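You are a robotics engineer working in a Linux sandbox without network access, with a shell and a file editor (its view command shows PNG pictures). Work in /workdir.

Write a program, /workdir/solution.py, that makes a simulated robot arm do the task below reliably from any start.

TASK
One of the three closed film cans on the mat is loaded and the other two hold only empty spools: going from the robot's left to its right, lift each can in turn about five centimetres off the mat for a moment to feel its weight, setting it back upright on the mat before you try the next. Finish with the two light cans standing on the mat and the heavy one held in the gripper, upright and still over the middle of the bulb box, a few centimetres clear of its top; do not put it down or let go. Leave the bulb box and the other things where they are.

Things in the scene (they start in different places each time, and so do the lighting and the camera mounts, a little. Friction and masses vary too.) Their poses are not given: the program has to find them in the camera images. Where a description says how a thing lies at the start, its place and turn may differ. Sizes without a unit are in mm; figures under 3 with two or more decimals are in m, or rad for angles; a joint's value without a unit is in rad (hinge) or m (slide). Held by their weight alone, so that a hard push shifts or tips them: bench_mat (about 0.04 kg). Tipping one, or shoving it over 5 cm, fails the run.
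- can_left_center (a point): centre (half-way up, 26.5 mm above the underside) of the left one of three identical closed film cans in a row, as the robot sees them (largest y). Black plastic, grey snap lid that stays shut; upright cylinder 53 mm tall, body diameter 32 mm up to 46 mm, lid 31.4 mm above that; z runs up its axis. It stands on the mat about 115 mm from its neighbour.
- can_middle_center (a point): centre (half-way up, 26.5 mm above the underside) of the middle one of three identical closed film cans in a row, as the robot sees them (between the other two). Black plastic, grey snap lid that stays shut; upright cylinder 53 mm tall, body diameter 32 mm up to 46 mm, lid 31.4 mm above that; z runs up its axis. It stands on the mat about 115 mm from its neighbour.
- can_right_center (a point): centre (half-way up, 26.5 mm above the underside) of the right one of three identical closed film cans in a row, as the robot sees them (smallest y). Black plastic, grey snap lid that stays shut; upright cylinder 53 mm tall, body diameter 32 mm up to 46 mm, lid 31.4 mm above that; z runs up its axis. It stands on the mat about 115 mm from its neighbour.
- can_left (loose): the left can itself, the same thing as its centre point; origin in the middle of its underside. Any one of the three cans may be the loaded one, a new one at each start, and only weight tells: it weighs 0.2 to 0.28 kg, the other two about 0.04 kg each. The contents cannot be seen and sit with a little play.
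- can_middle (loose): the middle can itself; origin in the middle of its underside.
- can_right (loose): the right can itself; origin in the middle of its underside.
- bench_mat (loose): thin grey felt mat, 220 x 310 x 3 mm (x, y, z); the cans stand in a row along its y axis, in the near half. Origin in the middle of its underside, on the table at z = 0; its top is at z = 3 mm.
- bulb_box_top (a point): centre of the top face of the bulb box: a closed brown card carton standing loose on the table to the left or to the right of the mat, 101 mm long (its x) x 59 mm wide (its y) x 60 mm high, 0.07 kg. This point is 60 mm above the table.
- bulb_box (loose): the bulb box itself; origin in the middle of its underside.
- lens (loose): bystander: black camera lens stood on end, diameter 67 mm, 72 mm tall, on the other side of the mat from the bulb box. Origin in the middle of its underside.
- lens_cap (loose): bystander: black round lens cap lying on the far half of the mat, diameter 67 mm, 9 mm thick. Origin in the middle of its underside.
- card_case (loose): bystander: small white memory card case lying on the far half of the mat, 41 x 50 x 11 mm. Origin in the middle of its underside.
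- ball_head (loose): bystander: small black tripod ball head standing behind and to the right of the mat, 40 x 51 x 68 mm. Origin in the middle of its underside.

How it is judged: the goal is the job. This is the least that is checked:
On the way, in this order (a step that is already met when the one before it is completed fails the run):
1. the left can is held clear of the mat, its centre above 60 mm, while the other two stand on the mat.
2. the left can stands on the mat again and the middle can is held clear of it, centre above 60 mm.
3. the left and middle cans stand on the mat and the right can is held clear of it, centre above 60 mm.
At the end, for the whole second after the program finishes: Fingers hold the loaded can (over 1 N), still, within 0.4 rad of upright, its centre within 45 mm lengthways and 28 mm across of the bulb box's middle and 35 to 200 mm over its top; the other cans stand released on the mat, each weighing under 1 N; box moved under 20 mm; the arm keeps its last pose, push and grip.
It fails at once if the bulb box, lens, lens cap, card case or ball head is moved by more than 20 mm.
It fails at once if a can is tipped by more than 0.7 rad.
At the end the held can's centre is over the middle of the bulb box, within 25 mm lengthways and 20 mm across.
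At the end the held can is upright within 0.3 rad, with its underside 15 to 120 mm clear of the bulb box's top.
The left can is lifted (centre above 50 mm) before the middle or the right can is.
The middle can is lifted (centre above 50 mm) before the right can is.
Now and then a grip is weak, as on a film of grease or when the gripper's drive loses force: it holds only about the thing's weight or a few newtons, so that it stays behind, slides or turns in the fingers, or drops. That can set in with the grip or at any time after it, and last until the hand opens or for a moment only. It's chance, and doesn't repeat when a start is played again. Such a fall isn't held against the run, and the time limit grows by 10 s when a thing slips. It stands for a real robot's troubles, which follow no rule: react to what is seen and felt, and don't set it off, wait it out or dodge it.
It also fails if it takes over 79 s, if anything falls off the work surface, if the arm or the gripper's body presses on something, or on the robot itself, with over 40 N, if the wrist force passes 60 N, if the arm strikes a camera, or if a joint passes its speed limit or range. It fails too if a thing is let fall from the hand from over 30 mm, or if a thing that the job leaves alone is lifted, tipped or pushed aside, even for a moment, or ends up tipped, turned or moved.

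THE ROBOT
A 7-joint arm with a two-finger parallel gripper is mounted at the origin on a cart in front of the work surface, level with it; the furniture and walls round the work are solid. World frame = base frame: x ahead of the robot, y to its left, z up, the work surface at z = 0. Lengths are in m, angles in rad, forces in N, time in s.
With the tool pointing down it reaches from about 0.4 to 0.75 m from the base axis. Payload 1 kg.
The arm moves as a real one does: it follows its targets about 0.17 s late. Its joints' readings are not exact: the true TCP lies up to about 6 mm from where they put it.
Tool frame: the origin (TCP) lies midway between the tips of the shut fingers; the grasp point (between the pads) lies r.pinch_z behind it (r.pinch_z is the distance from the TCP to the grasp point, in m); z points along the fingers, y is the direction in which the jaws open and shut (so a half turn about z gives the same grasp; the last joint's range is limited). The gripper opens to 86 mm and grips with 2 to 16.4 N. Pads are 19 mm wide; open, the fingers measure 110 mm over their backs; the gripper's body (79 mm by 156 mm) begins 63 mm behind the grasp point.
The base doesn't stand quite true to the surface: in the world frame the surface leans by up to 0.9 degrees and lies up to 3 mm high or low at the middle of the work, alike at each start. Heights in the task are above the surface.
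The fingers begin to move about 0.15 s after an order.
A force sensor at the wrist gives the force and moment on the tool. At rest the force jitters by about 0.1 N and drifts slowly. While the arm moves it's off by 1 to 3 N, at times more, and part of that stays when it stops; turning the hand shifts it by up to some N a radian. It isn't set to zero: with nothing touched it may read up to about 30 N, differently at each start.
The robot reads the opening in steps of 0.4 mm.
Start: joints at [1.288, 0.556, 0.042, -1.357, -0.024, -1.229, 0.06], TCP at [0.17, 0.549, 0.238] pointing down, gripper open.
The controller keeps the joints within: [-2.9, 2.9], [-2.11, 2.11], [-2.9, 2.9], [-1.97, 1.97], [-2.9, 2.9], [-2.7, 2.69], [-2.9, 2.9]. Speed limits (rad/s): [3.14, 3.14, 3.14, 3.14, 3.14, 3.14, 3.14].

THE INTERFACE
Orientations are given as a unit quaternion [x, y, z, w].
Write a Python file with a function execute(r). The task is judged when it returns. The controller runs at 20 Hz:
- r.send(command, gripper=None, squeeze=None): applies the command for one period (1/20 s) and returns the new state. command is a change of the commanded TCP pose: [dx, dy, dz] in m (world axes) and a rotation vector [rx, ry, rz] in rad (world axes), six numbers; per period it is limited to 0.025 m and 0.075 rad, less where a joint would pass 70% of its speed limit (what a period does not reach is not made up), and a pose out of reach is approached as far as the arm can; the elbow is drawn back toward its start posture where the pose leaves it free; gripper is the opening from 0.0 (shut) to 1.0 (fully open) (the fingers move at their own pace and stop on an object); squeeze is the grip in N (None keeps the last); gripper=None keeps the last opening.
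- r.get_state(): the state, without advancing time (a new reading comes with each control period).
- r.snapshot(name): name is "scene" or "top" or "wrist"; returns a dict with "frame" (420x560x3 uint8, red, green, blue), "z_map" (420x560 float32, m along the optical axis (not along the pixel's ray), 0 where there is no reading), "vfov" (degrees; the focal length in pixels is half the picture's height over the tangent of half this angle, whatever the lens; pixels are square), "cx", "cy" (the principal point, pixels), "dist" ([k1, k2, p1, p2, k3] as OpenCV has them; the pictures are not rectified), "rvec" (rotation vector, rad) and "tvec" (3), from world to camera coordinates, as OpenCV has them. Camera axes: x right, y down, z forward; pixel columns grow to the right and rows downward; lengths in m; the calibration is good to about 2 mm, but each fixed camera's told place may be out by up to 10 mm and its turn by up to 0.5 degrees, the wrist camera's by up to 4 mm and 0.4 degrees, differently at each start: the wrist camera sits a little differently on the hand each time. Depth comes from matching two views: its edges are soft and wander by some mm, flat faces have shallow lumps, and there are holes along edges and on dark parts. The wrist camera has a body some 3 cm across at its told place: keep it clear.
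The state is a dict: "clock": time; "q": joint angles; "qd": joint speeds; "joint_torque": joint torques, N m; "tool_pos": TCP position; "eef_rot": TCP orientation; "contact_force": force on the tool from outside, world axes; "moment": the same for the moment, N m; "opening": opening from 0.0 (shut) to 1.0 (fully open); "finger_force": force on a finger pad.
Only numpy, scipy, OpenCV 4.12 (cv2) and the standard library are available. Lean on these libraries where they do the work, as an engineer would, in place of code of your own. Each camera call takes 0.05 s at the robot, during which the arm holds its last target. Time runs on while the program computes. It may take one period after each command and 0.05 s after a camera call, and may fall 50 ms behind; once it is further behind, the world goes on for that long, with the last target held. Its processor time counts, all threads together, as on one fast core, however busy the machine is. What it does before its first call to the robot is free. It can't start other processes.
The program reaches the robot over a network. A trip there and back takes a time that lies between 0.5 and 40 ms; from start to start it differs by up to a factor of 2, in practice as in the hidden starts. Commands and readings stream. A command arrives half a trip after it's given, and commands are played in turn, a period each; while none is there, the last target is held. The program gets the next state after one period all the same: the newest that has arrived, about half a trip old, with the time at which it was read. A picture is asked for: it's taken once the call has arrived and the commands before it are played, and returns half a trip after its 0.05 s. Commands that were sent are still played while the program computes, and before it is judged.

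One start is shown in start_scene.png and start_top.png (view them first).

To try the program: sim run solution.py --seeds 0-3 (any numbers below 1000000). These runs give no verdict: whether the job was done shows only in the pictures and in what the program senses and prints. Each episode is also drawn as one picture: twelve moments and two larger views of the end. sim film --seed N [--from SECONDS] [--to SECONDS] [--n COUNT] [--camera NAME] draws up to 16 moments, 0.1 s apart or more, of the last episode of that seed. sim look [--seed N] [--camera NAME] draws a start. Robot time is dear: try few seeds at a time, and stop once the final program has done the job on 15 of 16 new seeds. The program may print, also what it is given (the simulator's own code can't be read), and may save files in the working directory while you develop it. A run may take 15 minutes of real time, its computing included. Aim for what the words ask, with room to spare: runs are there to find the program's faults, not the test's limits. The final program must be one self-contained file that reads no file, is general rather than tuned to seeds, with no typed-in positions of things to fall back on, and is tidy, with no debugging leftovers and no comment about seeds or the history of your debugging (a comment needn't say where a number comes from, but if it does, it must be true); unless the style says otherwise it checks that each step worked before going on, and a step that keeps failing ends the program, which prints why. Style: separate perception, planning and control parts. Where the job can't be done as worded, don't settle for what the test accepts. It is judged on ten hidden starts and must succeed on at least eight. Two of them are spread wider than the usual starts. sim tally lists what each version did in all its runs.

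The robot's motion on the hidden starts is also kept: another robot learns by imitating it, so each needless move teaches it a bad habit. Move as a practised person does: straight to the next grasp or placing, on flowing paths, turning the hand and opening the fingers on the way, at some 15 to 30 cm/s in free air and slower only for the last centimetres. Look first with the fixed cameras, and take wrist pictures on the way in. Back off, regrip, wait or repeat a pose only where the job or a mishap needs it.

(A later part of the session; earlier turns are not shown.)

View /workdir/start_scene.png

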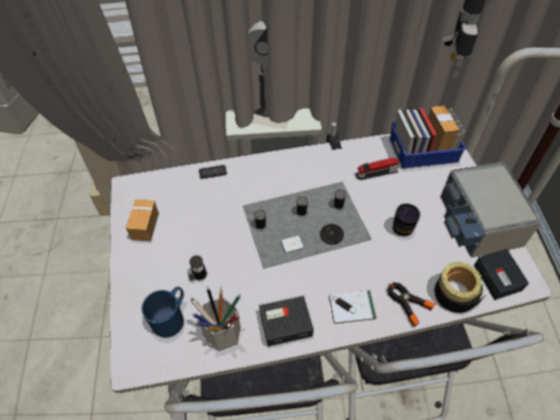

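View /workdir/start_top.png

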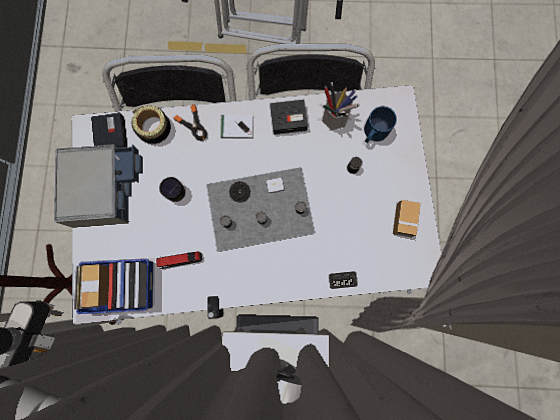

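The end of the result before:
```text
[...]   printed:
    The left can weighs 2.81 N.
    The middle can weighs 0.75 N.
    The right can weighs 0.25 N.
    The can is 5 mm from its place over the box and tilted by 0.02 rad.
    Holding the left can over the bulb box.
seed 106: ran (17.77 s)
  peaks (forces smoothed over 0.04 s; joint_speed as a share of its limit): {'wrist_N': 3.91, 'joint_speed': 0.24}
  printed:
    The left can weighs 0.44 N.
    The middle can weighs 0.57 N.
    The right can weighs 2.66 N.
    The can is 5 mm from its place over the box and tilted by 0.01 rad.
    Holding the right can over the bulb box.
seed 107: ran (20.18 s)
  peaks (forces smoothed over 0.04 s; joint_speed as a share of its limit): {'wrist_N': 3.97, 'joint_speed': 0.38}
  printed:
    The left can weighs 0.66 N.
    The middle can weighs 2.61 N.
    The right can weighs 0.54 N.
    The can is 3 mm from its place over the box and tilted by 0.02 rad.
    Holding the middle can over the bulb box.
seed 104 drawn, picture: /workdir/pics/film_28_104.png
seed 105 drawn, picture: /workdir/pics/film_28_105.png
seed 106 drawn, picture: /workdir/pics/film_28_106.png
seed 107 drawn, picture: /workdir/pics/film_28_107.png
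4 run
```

```bash
cd /workdir; sim run solution.py --seeds 108-111; sim run solution.py --seeds 112-115; python3 - <<'E'
import cv2,glob,numpy as np
for k,rng in enumerate((range(100,108),range(108,116))):
    ims=[]
    for s in rng:
        im=cv2.imread(glob.glob(f'pics/film_*_{s}.png')[0])[675:];im=cv2.resize(im,None,fx=.8,fy=.8,interpolation=cv2.INTER_AREA);cv2.putText(im,str(s),(5,40),0,.8,(0,0,255),2);ims.append(im)
    cv2.imwrite(f'data/end{k}.png',np.vstack([np.hstack(ims[i:i+2]) for i in range(0,8,2)]))
E
sim tally
```

View /workdir/data/end0.png

View /workdir/data/end1.png

```text
seed 108: ran (21.48 s)
  peaks (forces smoothed over 0.04 s; joint_speed as a share of its limit): {'wrist_N': 5.7, 'joint_speed': 0.26}
  printed:
    The left can weighs 2.64 N.
    The middle can weighs 0.56 N.
    The right can weighs 0.47 N.
    The can is 7 mm from its place over the box and tilted by 0.00 rad.
    Holding the left can over the bulb box.
seed 109: ran (17.45 s)
  peaks (forces smoothed over 0.04 s; joint_speed as a share of its limit): {'wrist_N': 3.94, 'joint_speed': 0.23}
  printed:
    The left can weighs 0.84 N.
    The middle can weighs 0.17 N.
    The right can weighs 2.49 N.
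    The can is 6 mm from its place over the box and tilted by 0.01 rad.
    Holding the right can over the bulb box.
seed 110: ran (20.01 s)
  peaks (forces smoothed over 0.04 s; joint_speed as a share of its limit): {'wrist_N': 4.18, 'joint_speed': 0.21}
  printed:
    The left can weighs 2.55 N.
    The middle can weighs 0.63 N.
    The right can weighs 0.51 N.
    The can is 5 mm from its place over the box and tilted by 0.03 rad.
    Holding the left can over the bulb box.
seed 111: ran (17.57 s)
  peaks (forces smoothed over 0.04 s; joint_speed as a share of its limit): {'wrist_N': 4.47, 'joint_speed': 0.22}
  printed:
    The left can weighs 0.56 N.
    The middle can weighs 0.52 N.
    The right can weighs 2.52 N.
    The can is 3 mm from its place over the box and tilted by 0.03 rad.
    Holding the right can over the bulb box.
seed 108 drawn, picture: /workdir/pics/film_32_108.png
seed 109 drawn, picture: /workdir/pics/film_32_109.png
seed 110 drawn, picture: /workdir/pics/film_32_110.png
seed 111 drawn, picture: /workdir/pics/film_32_111.png
4 run
seed 112: ran (20.58 s)
  peaks (forces smoothed over 0.04 s; joint_speed as a share of its limit): {'wrist_N': 5.39, 'joint_speed': 0.23}
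  printed:
    The left can weighs 0.51 N.
    The middle can weighs 2.35 N.
    The right can weighs 0.75 N.
    The can is 4 mm from its place over the box and tilted by 0.03 rad.
    Holding the middle can over the bulb box.
seed 113: ran (17.62 s)
  peaks (forces smoothed over 0.04 s; joint_speed as a share of its limit): {'wrist_N': 6.89, 'joint_speed': 0.3}
  printed:
    The left can weighs 0.72 N.
    The middle can weighs 0.25 N.
    The right can weighs 2.34 N.
    The can is 3 mm from its place over the box and tilted by 0.03 rad.
    Holding the right can over the bulb box.
seed 114: ran (21.4 s)
  peaks (forces smoothed over 0.04 s; joint_speed as a share of its limit): {'wrist_N': 6.26, 'joint_speed': 0.27}
  printed:
    The left can weighs 2.42 N.
    The middle can weighs 0.42 N.
    The right can weighs 0.63 N.
    The can is 3 mm from its place over the box and tilted by 0.03 rad.
    Holding the left can over the bulb box.
seed 115: ran (22.41 s)
  peaks (forces smoothed over 0.04 s; joint_speed as a share of its limit): {'wrist_N': 12.39, 'joint_speed': 0.27}
  printed:
    The left can weighs 2.84 N.
    The middle can weighs 0.71 N.
    The right can weighs 0.32 N.
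    The can is 1 mm from its place over the box and tilted by 0.03 rad.
    Holding the left can over the bulb box.
seed 112 drawn, picture: /workdir/pics/film_36_112.png
seed 113 drawn, picture: /workdir/pics/film_36_113.png
seed 114 drawn, picture: /workdir/pics/film_36_114.png
seed 115 drawn, picture: /workdir/pics/film_36_115.png
4 run
version 1, cap.py: 4 runs, on seeds 0-3; peak wrist force 0 N, highest fall 0 mm, largest shift of a thing to be left alone 0 mm
version 2, ex1.py: 3 runs, on seeds 0-2; peak wrist force 6 N, highest fall 1 mm, largest shift of a thing to be left alone 526 mm
version 3, dev.py: 4 runs, on seeds 0-3; peak wrist force 4 N, highest fall 2 mm, largest shift of a thing to be left alone 481 mm
version 4, dev.py: 6 runs, on seeds 6-7,11-14; peak wrist force 11 N, highest fall 2 mm, largest shift of a thing to be left alone 709 mm
version 5, dev.py: 1 runs, on seeds 1; peak wrist force 4 N, highest fall 1 mm, largest shift of a thing to be left alone 294 mm
version 6, dev.py: 1 runs, on seeds 6; peak wrist force 8 N, highest fall 33 mm, largest shift of a thing to be left alone 398 mm
version 7, dev.py: 1 runs, on seeds 11; peak wrist force 8 N, highest fall 82 mm, largest shift of a thing to be left alone 110 mm
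version 8, solution.py as it stands: 16 runs, on seeds 100-115; peak wrist force 12 N, highest fall 2 mm, largest shift of a thing to be left alone 569 mm
```

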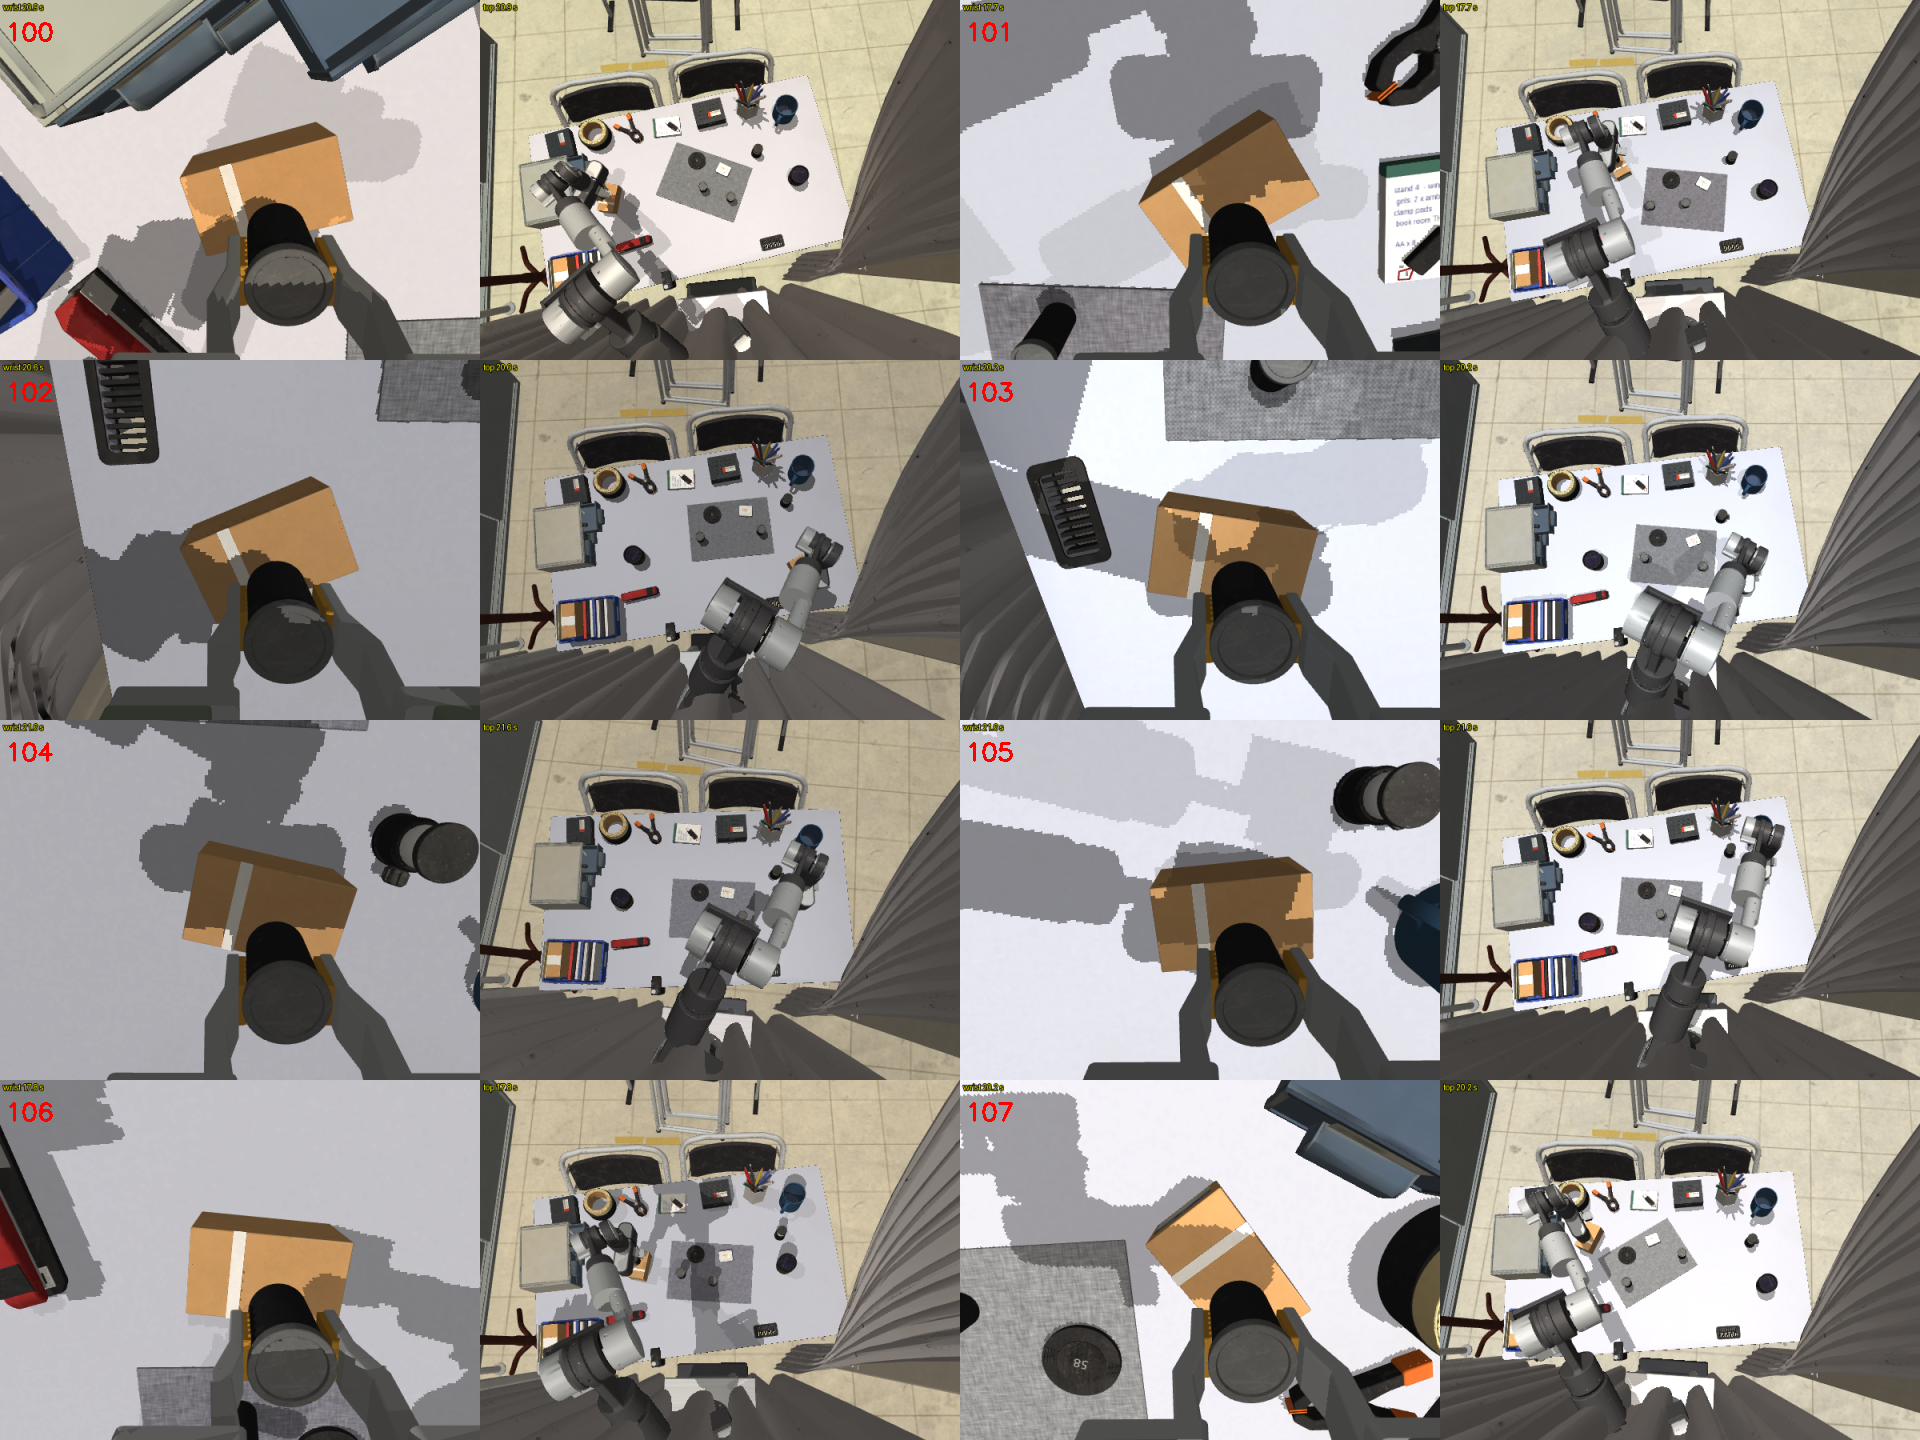

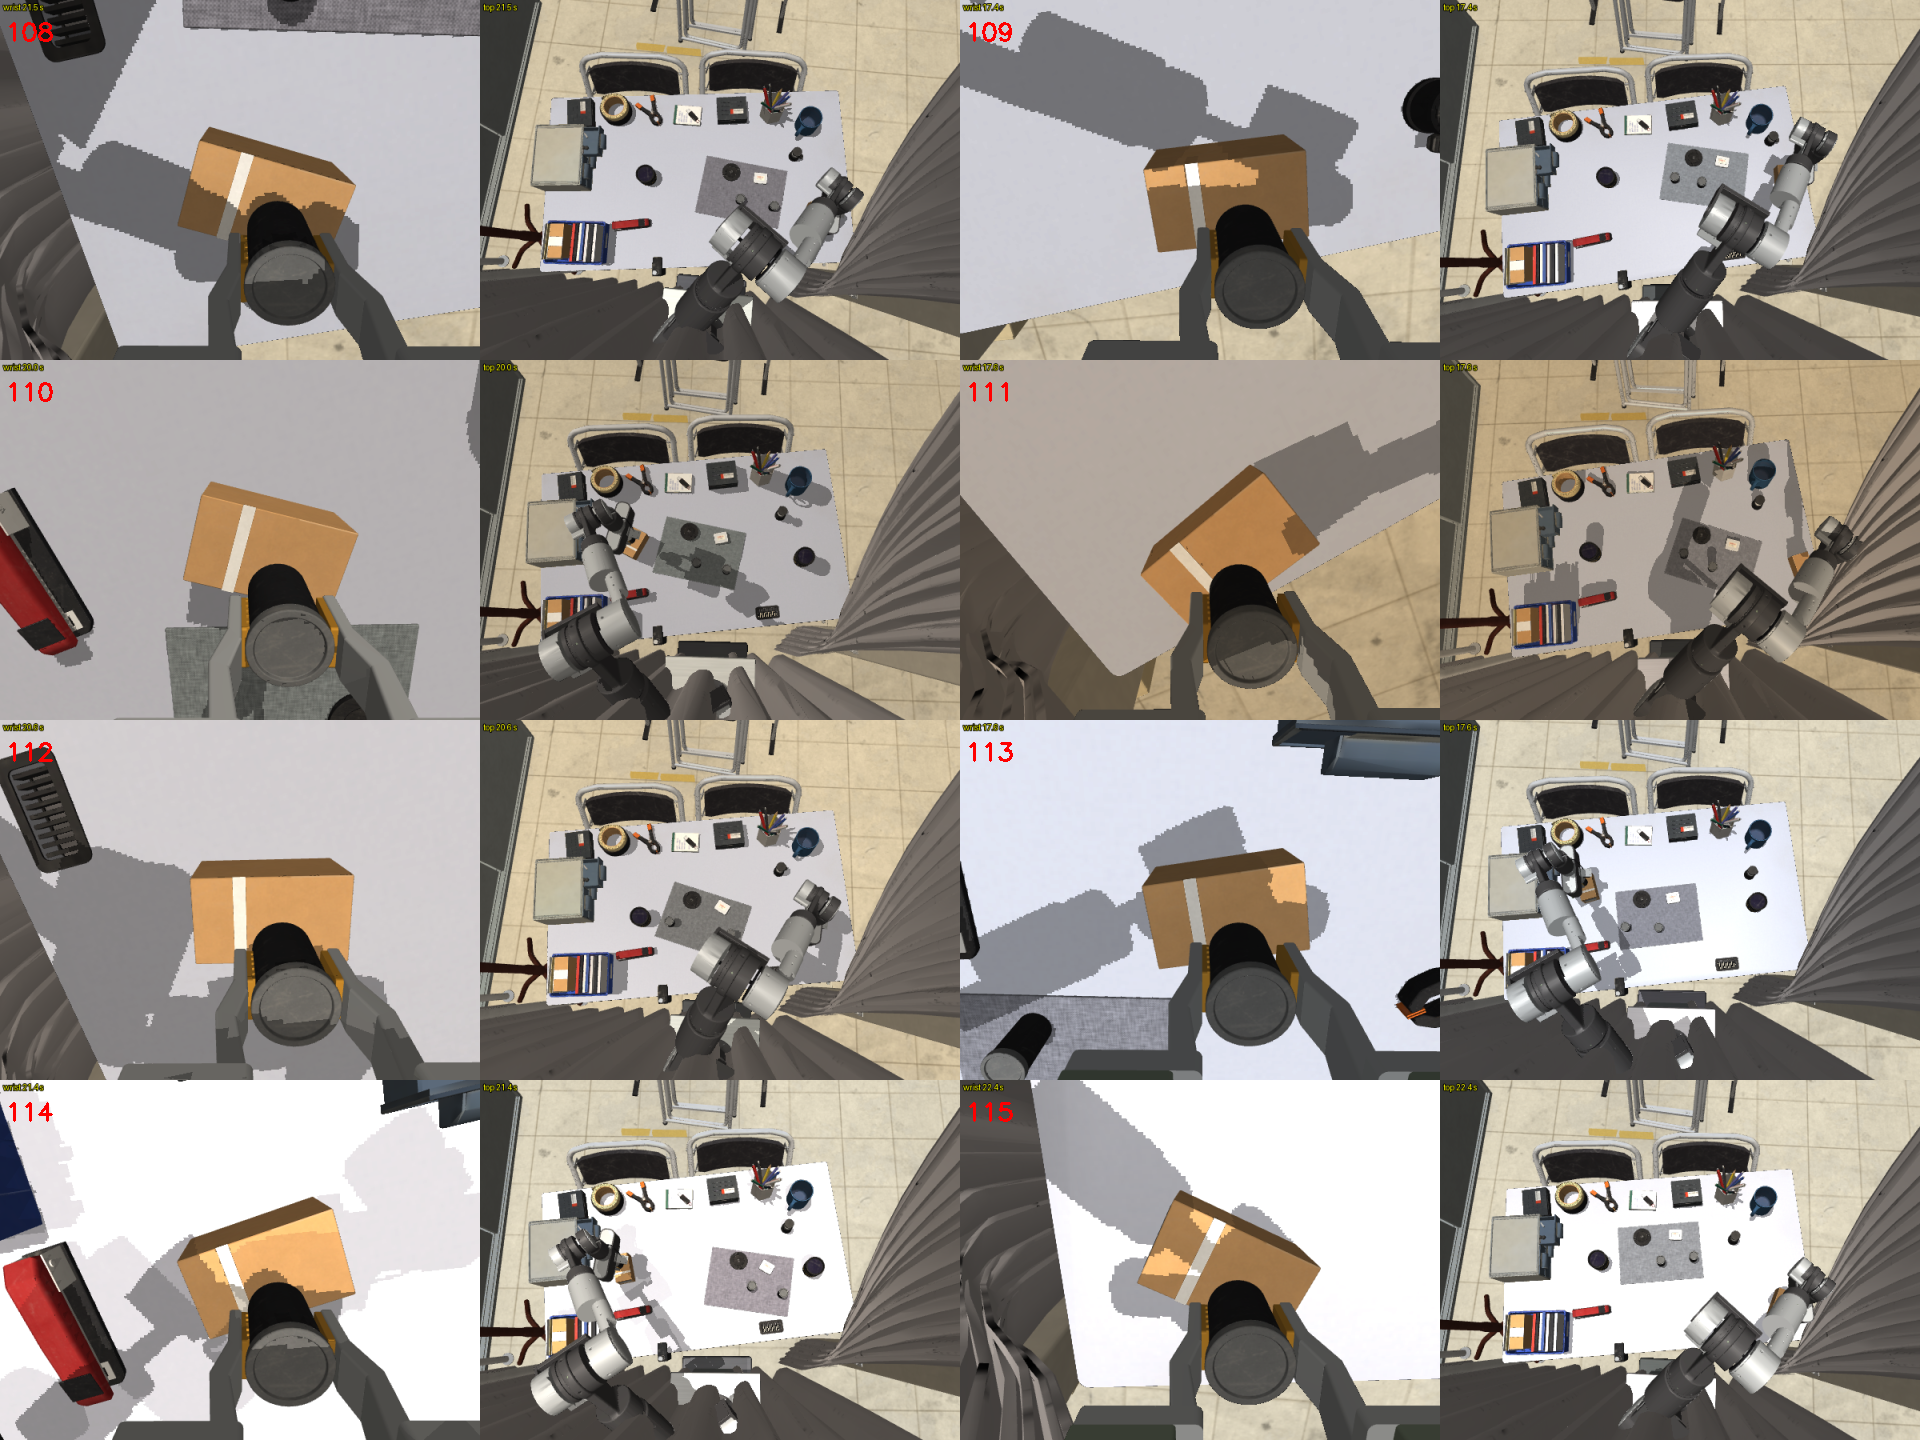

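```bash
cd /workdir; python3 - <<'E'
import pickle,numpy as np,cv2,glob
for n,t in(('52586',294),('53707',398)):
    L=pickle.load(open(f'data/run_{n}.pkl','rb'))['log']
    a=[l for l in L if l['tag']=='weigh/advance'][0]['tool_pos'];print('tally',t,'travel of the carried can',round(np.linalg.norm(L[-1]['tool_pos']-a)*1e3))
ims=[]
for s in range(100,116):
    im=cv2.imread(glob.glob(f'pics/film_*_{s}.png')[0]);a=cv2.cvtColor(im[:225,:300],6);b=cv2.cvtColor(im[450:675,900:1200],6)
    o=cv2.resize(np.dstack([a,a,b])[55:195,50:290],None,fx=2,fy=2,interpolation=cv2.INTER_CUBIC);cv2.putText(o,str(s),(5,20),0,.7,(0,255,255),2);ims.append(o)
cv2.imwrite('data/diff.png',np.vstack([np.hstack(ims[i:i+4]) for i in range(0,16,4)]))
E
sim film --seed 115 --from 3 --to 19 --n 16 --camera wrist; cp $(ls -t pics/part_115* pics/part_*115* 2>/dev/null | head -1) data/f.png
```

View /workdir/data/diff.png

View /workdir/data/f.png

```text
tally 294 travel of the carried can 294
tally 398 travel of the carried can 398
picture: /workdir/pics/part_1_115.png
```

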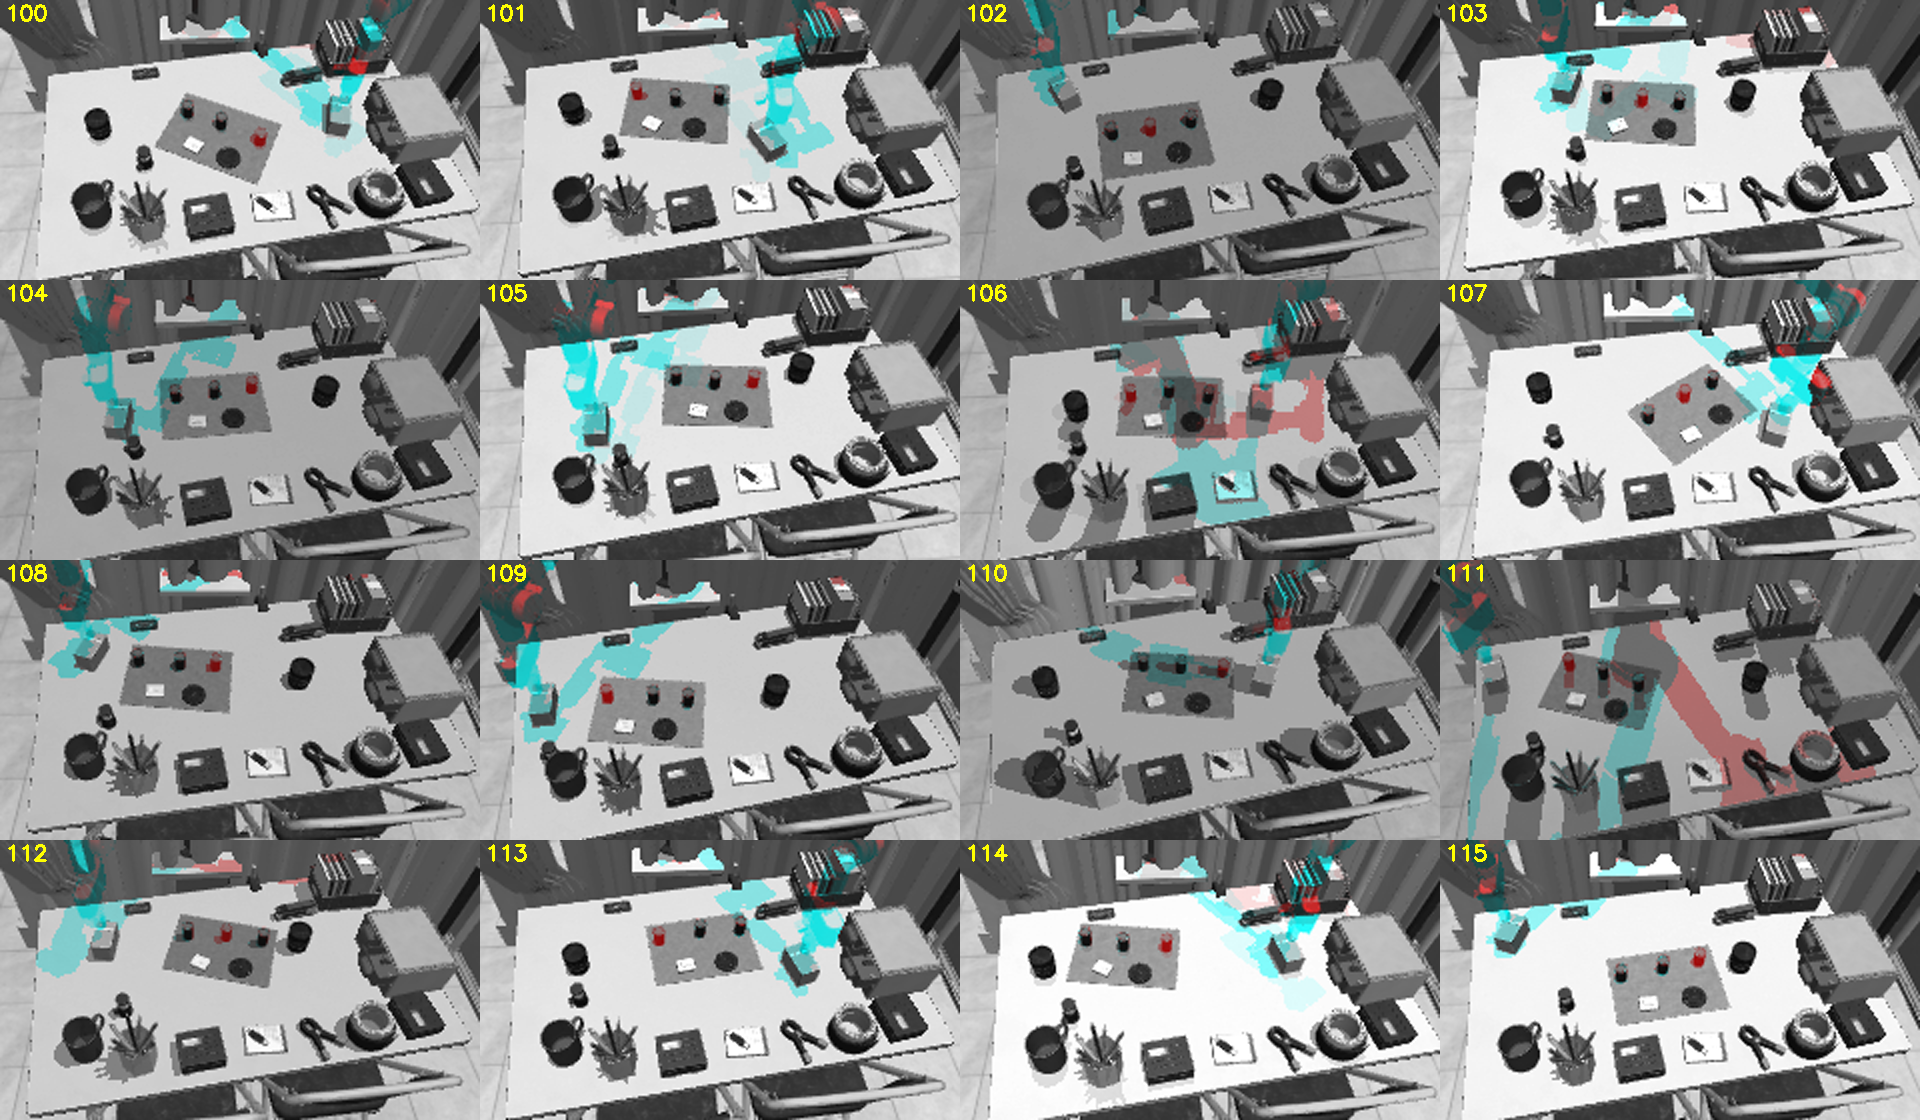

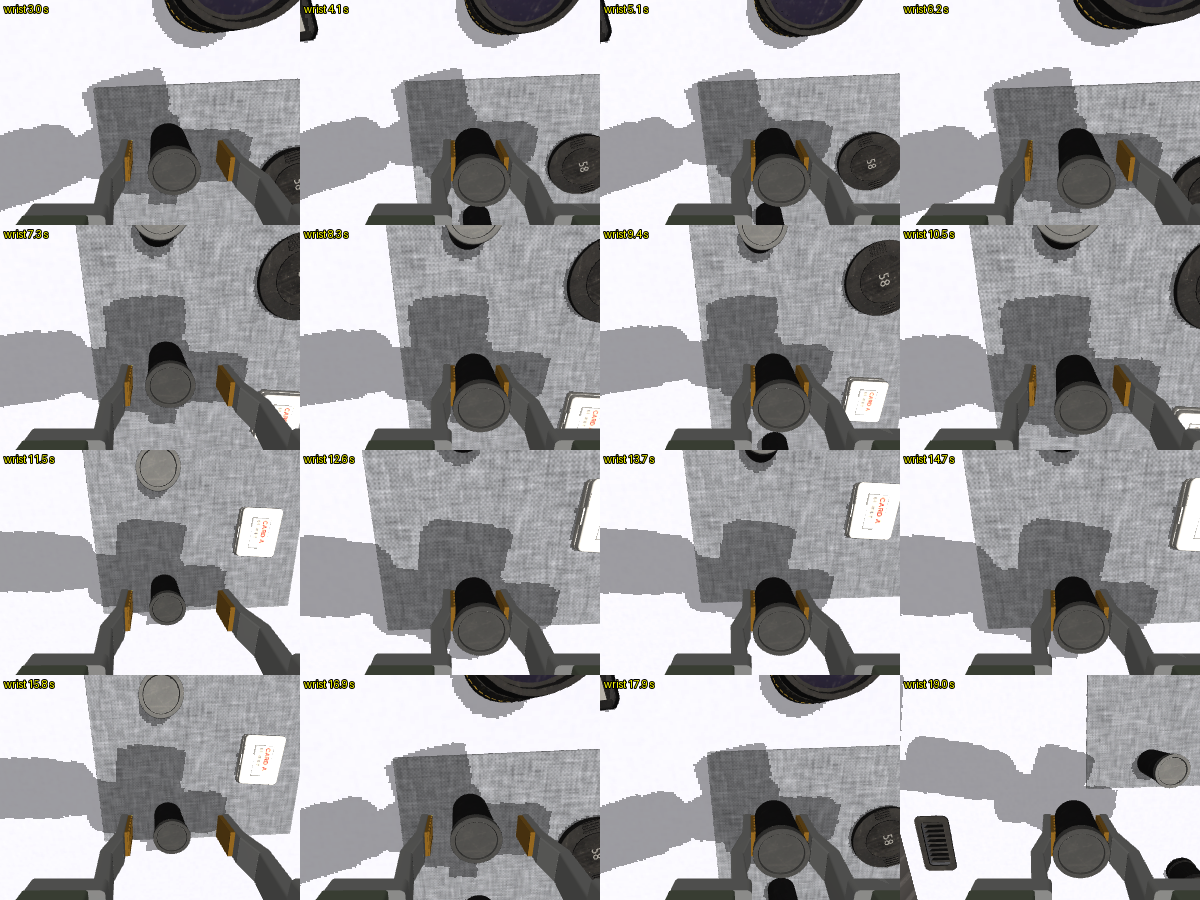

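```bash
cd /workdir; mkdir -p devtools; mv cap.py ex1.py dev.py mkdev.py v.py v2.py p1.py pl.py pr.py w2.py w3.py k.py off.py bx.py scan.py inj*.txt data devtools/; rm -rf __pycache__; ls; grep -nE "open\(['\"]|pickle|seed" solution.py; sim tally | tail -1
```

```text
devtools
pics
solution.py
start_scene.png
start_top.png
version 8, solution.py as it stands: 16 runs, on seeds 100-115; peak wrist force 12 N, highest fall 2 mm, largest shift of a thing to be left alone 569 mm
```

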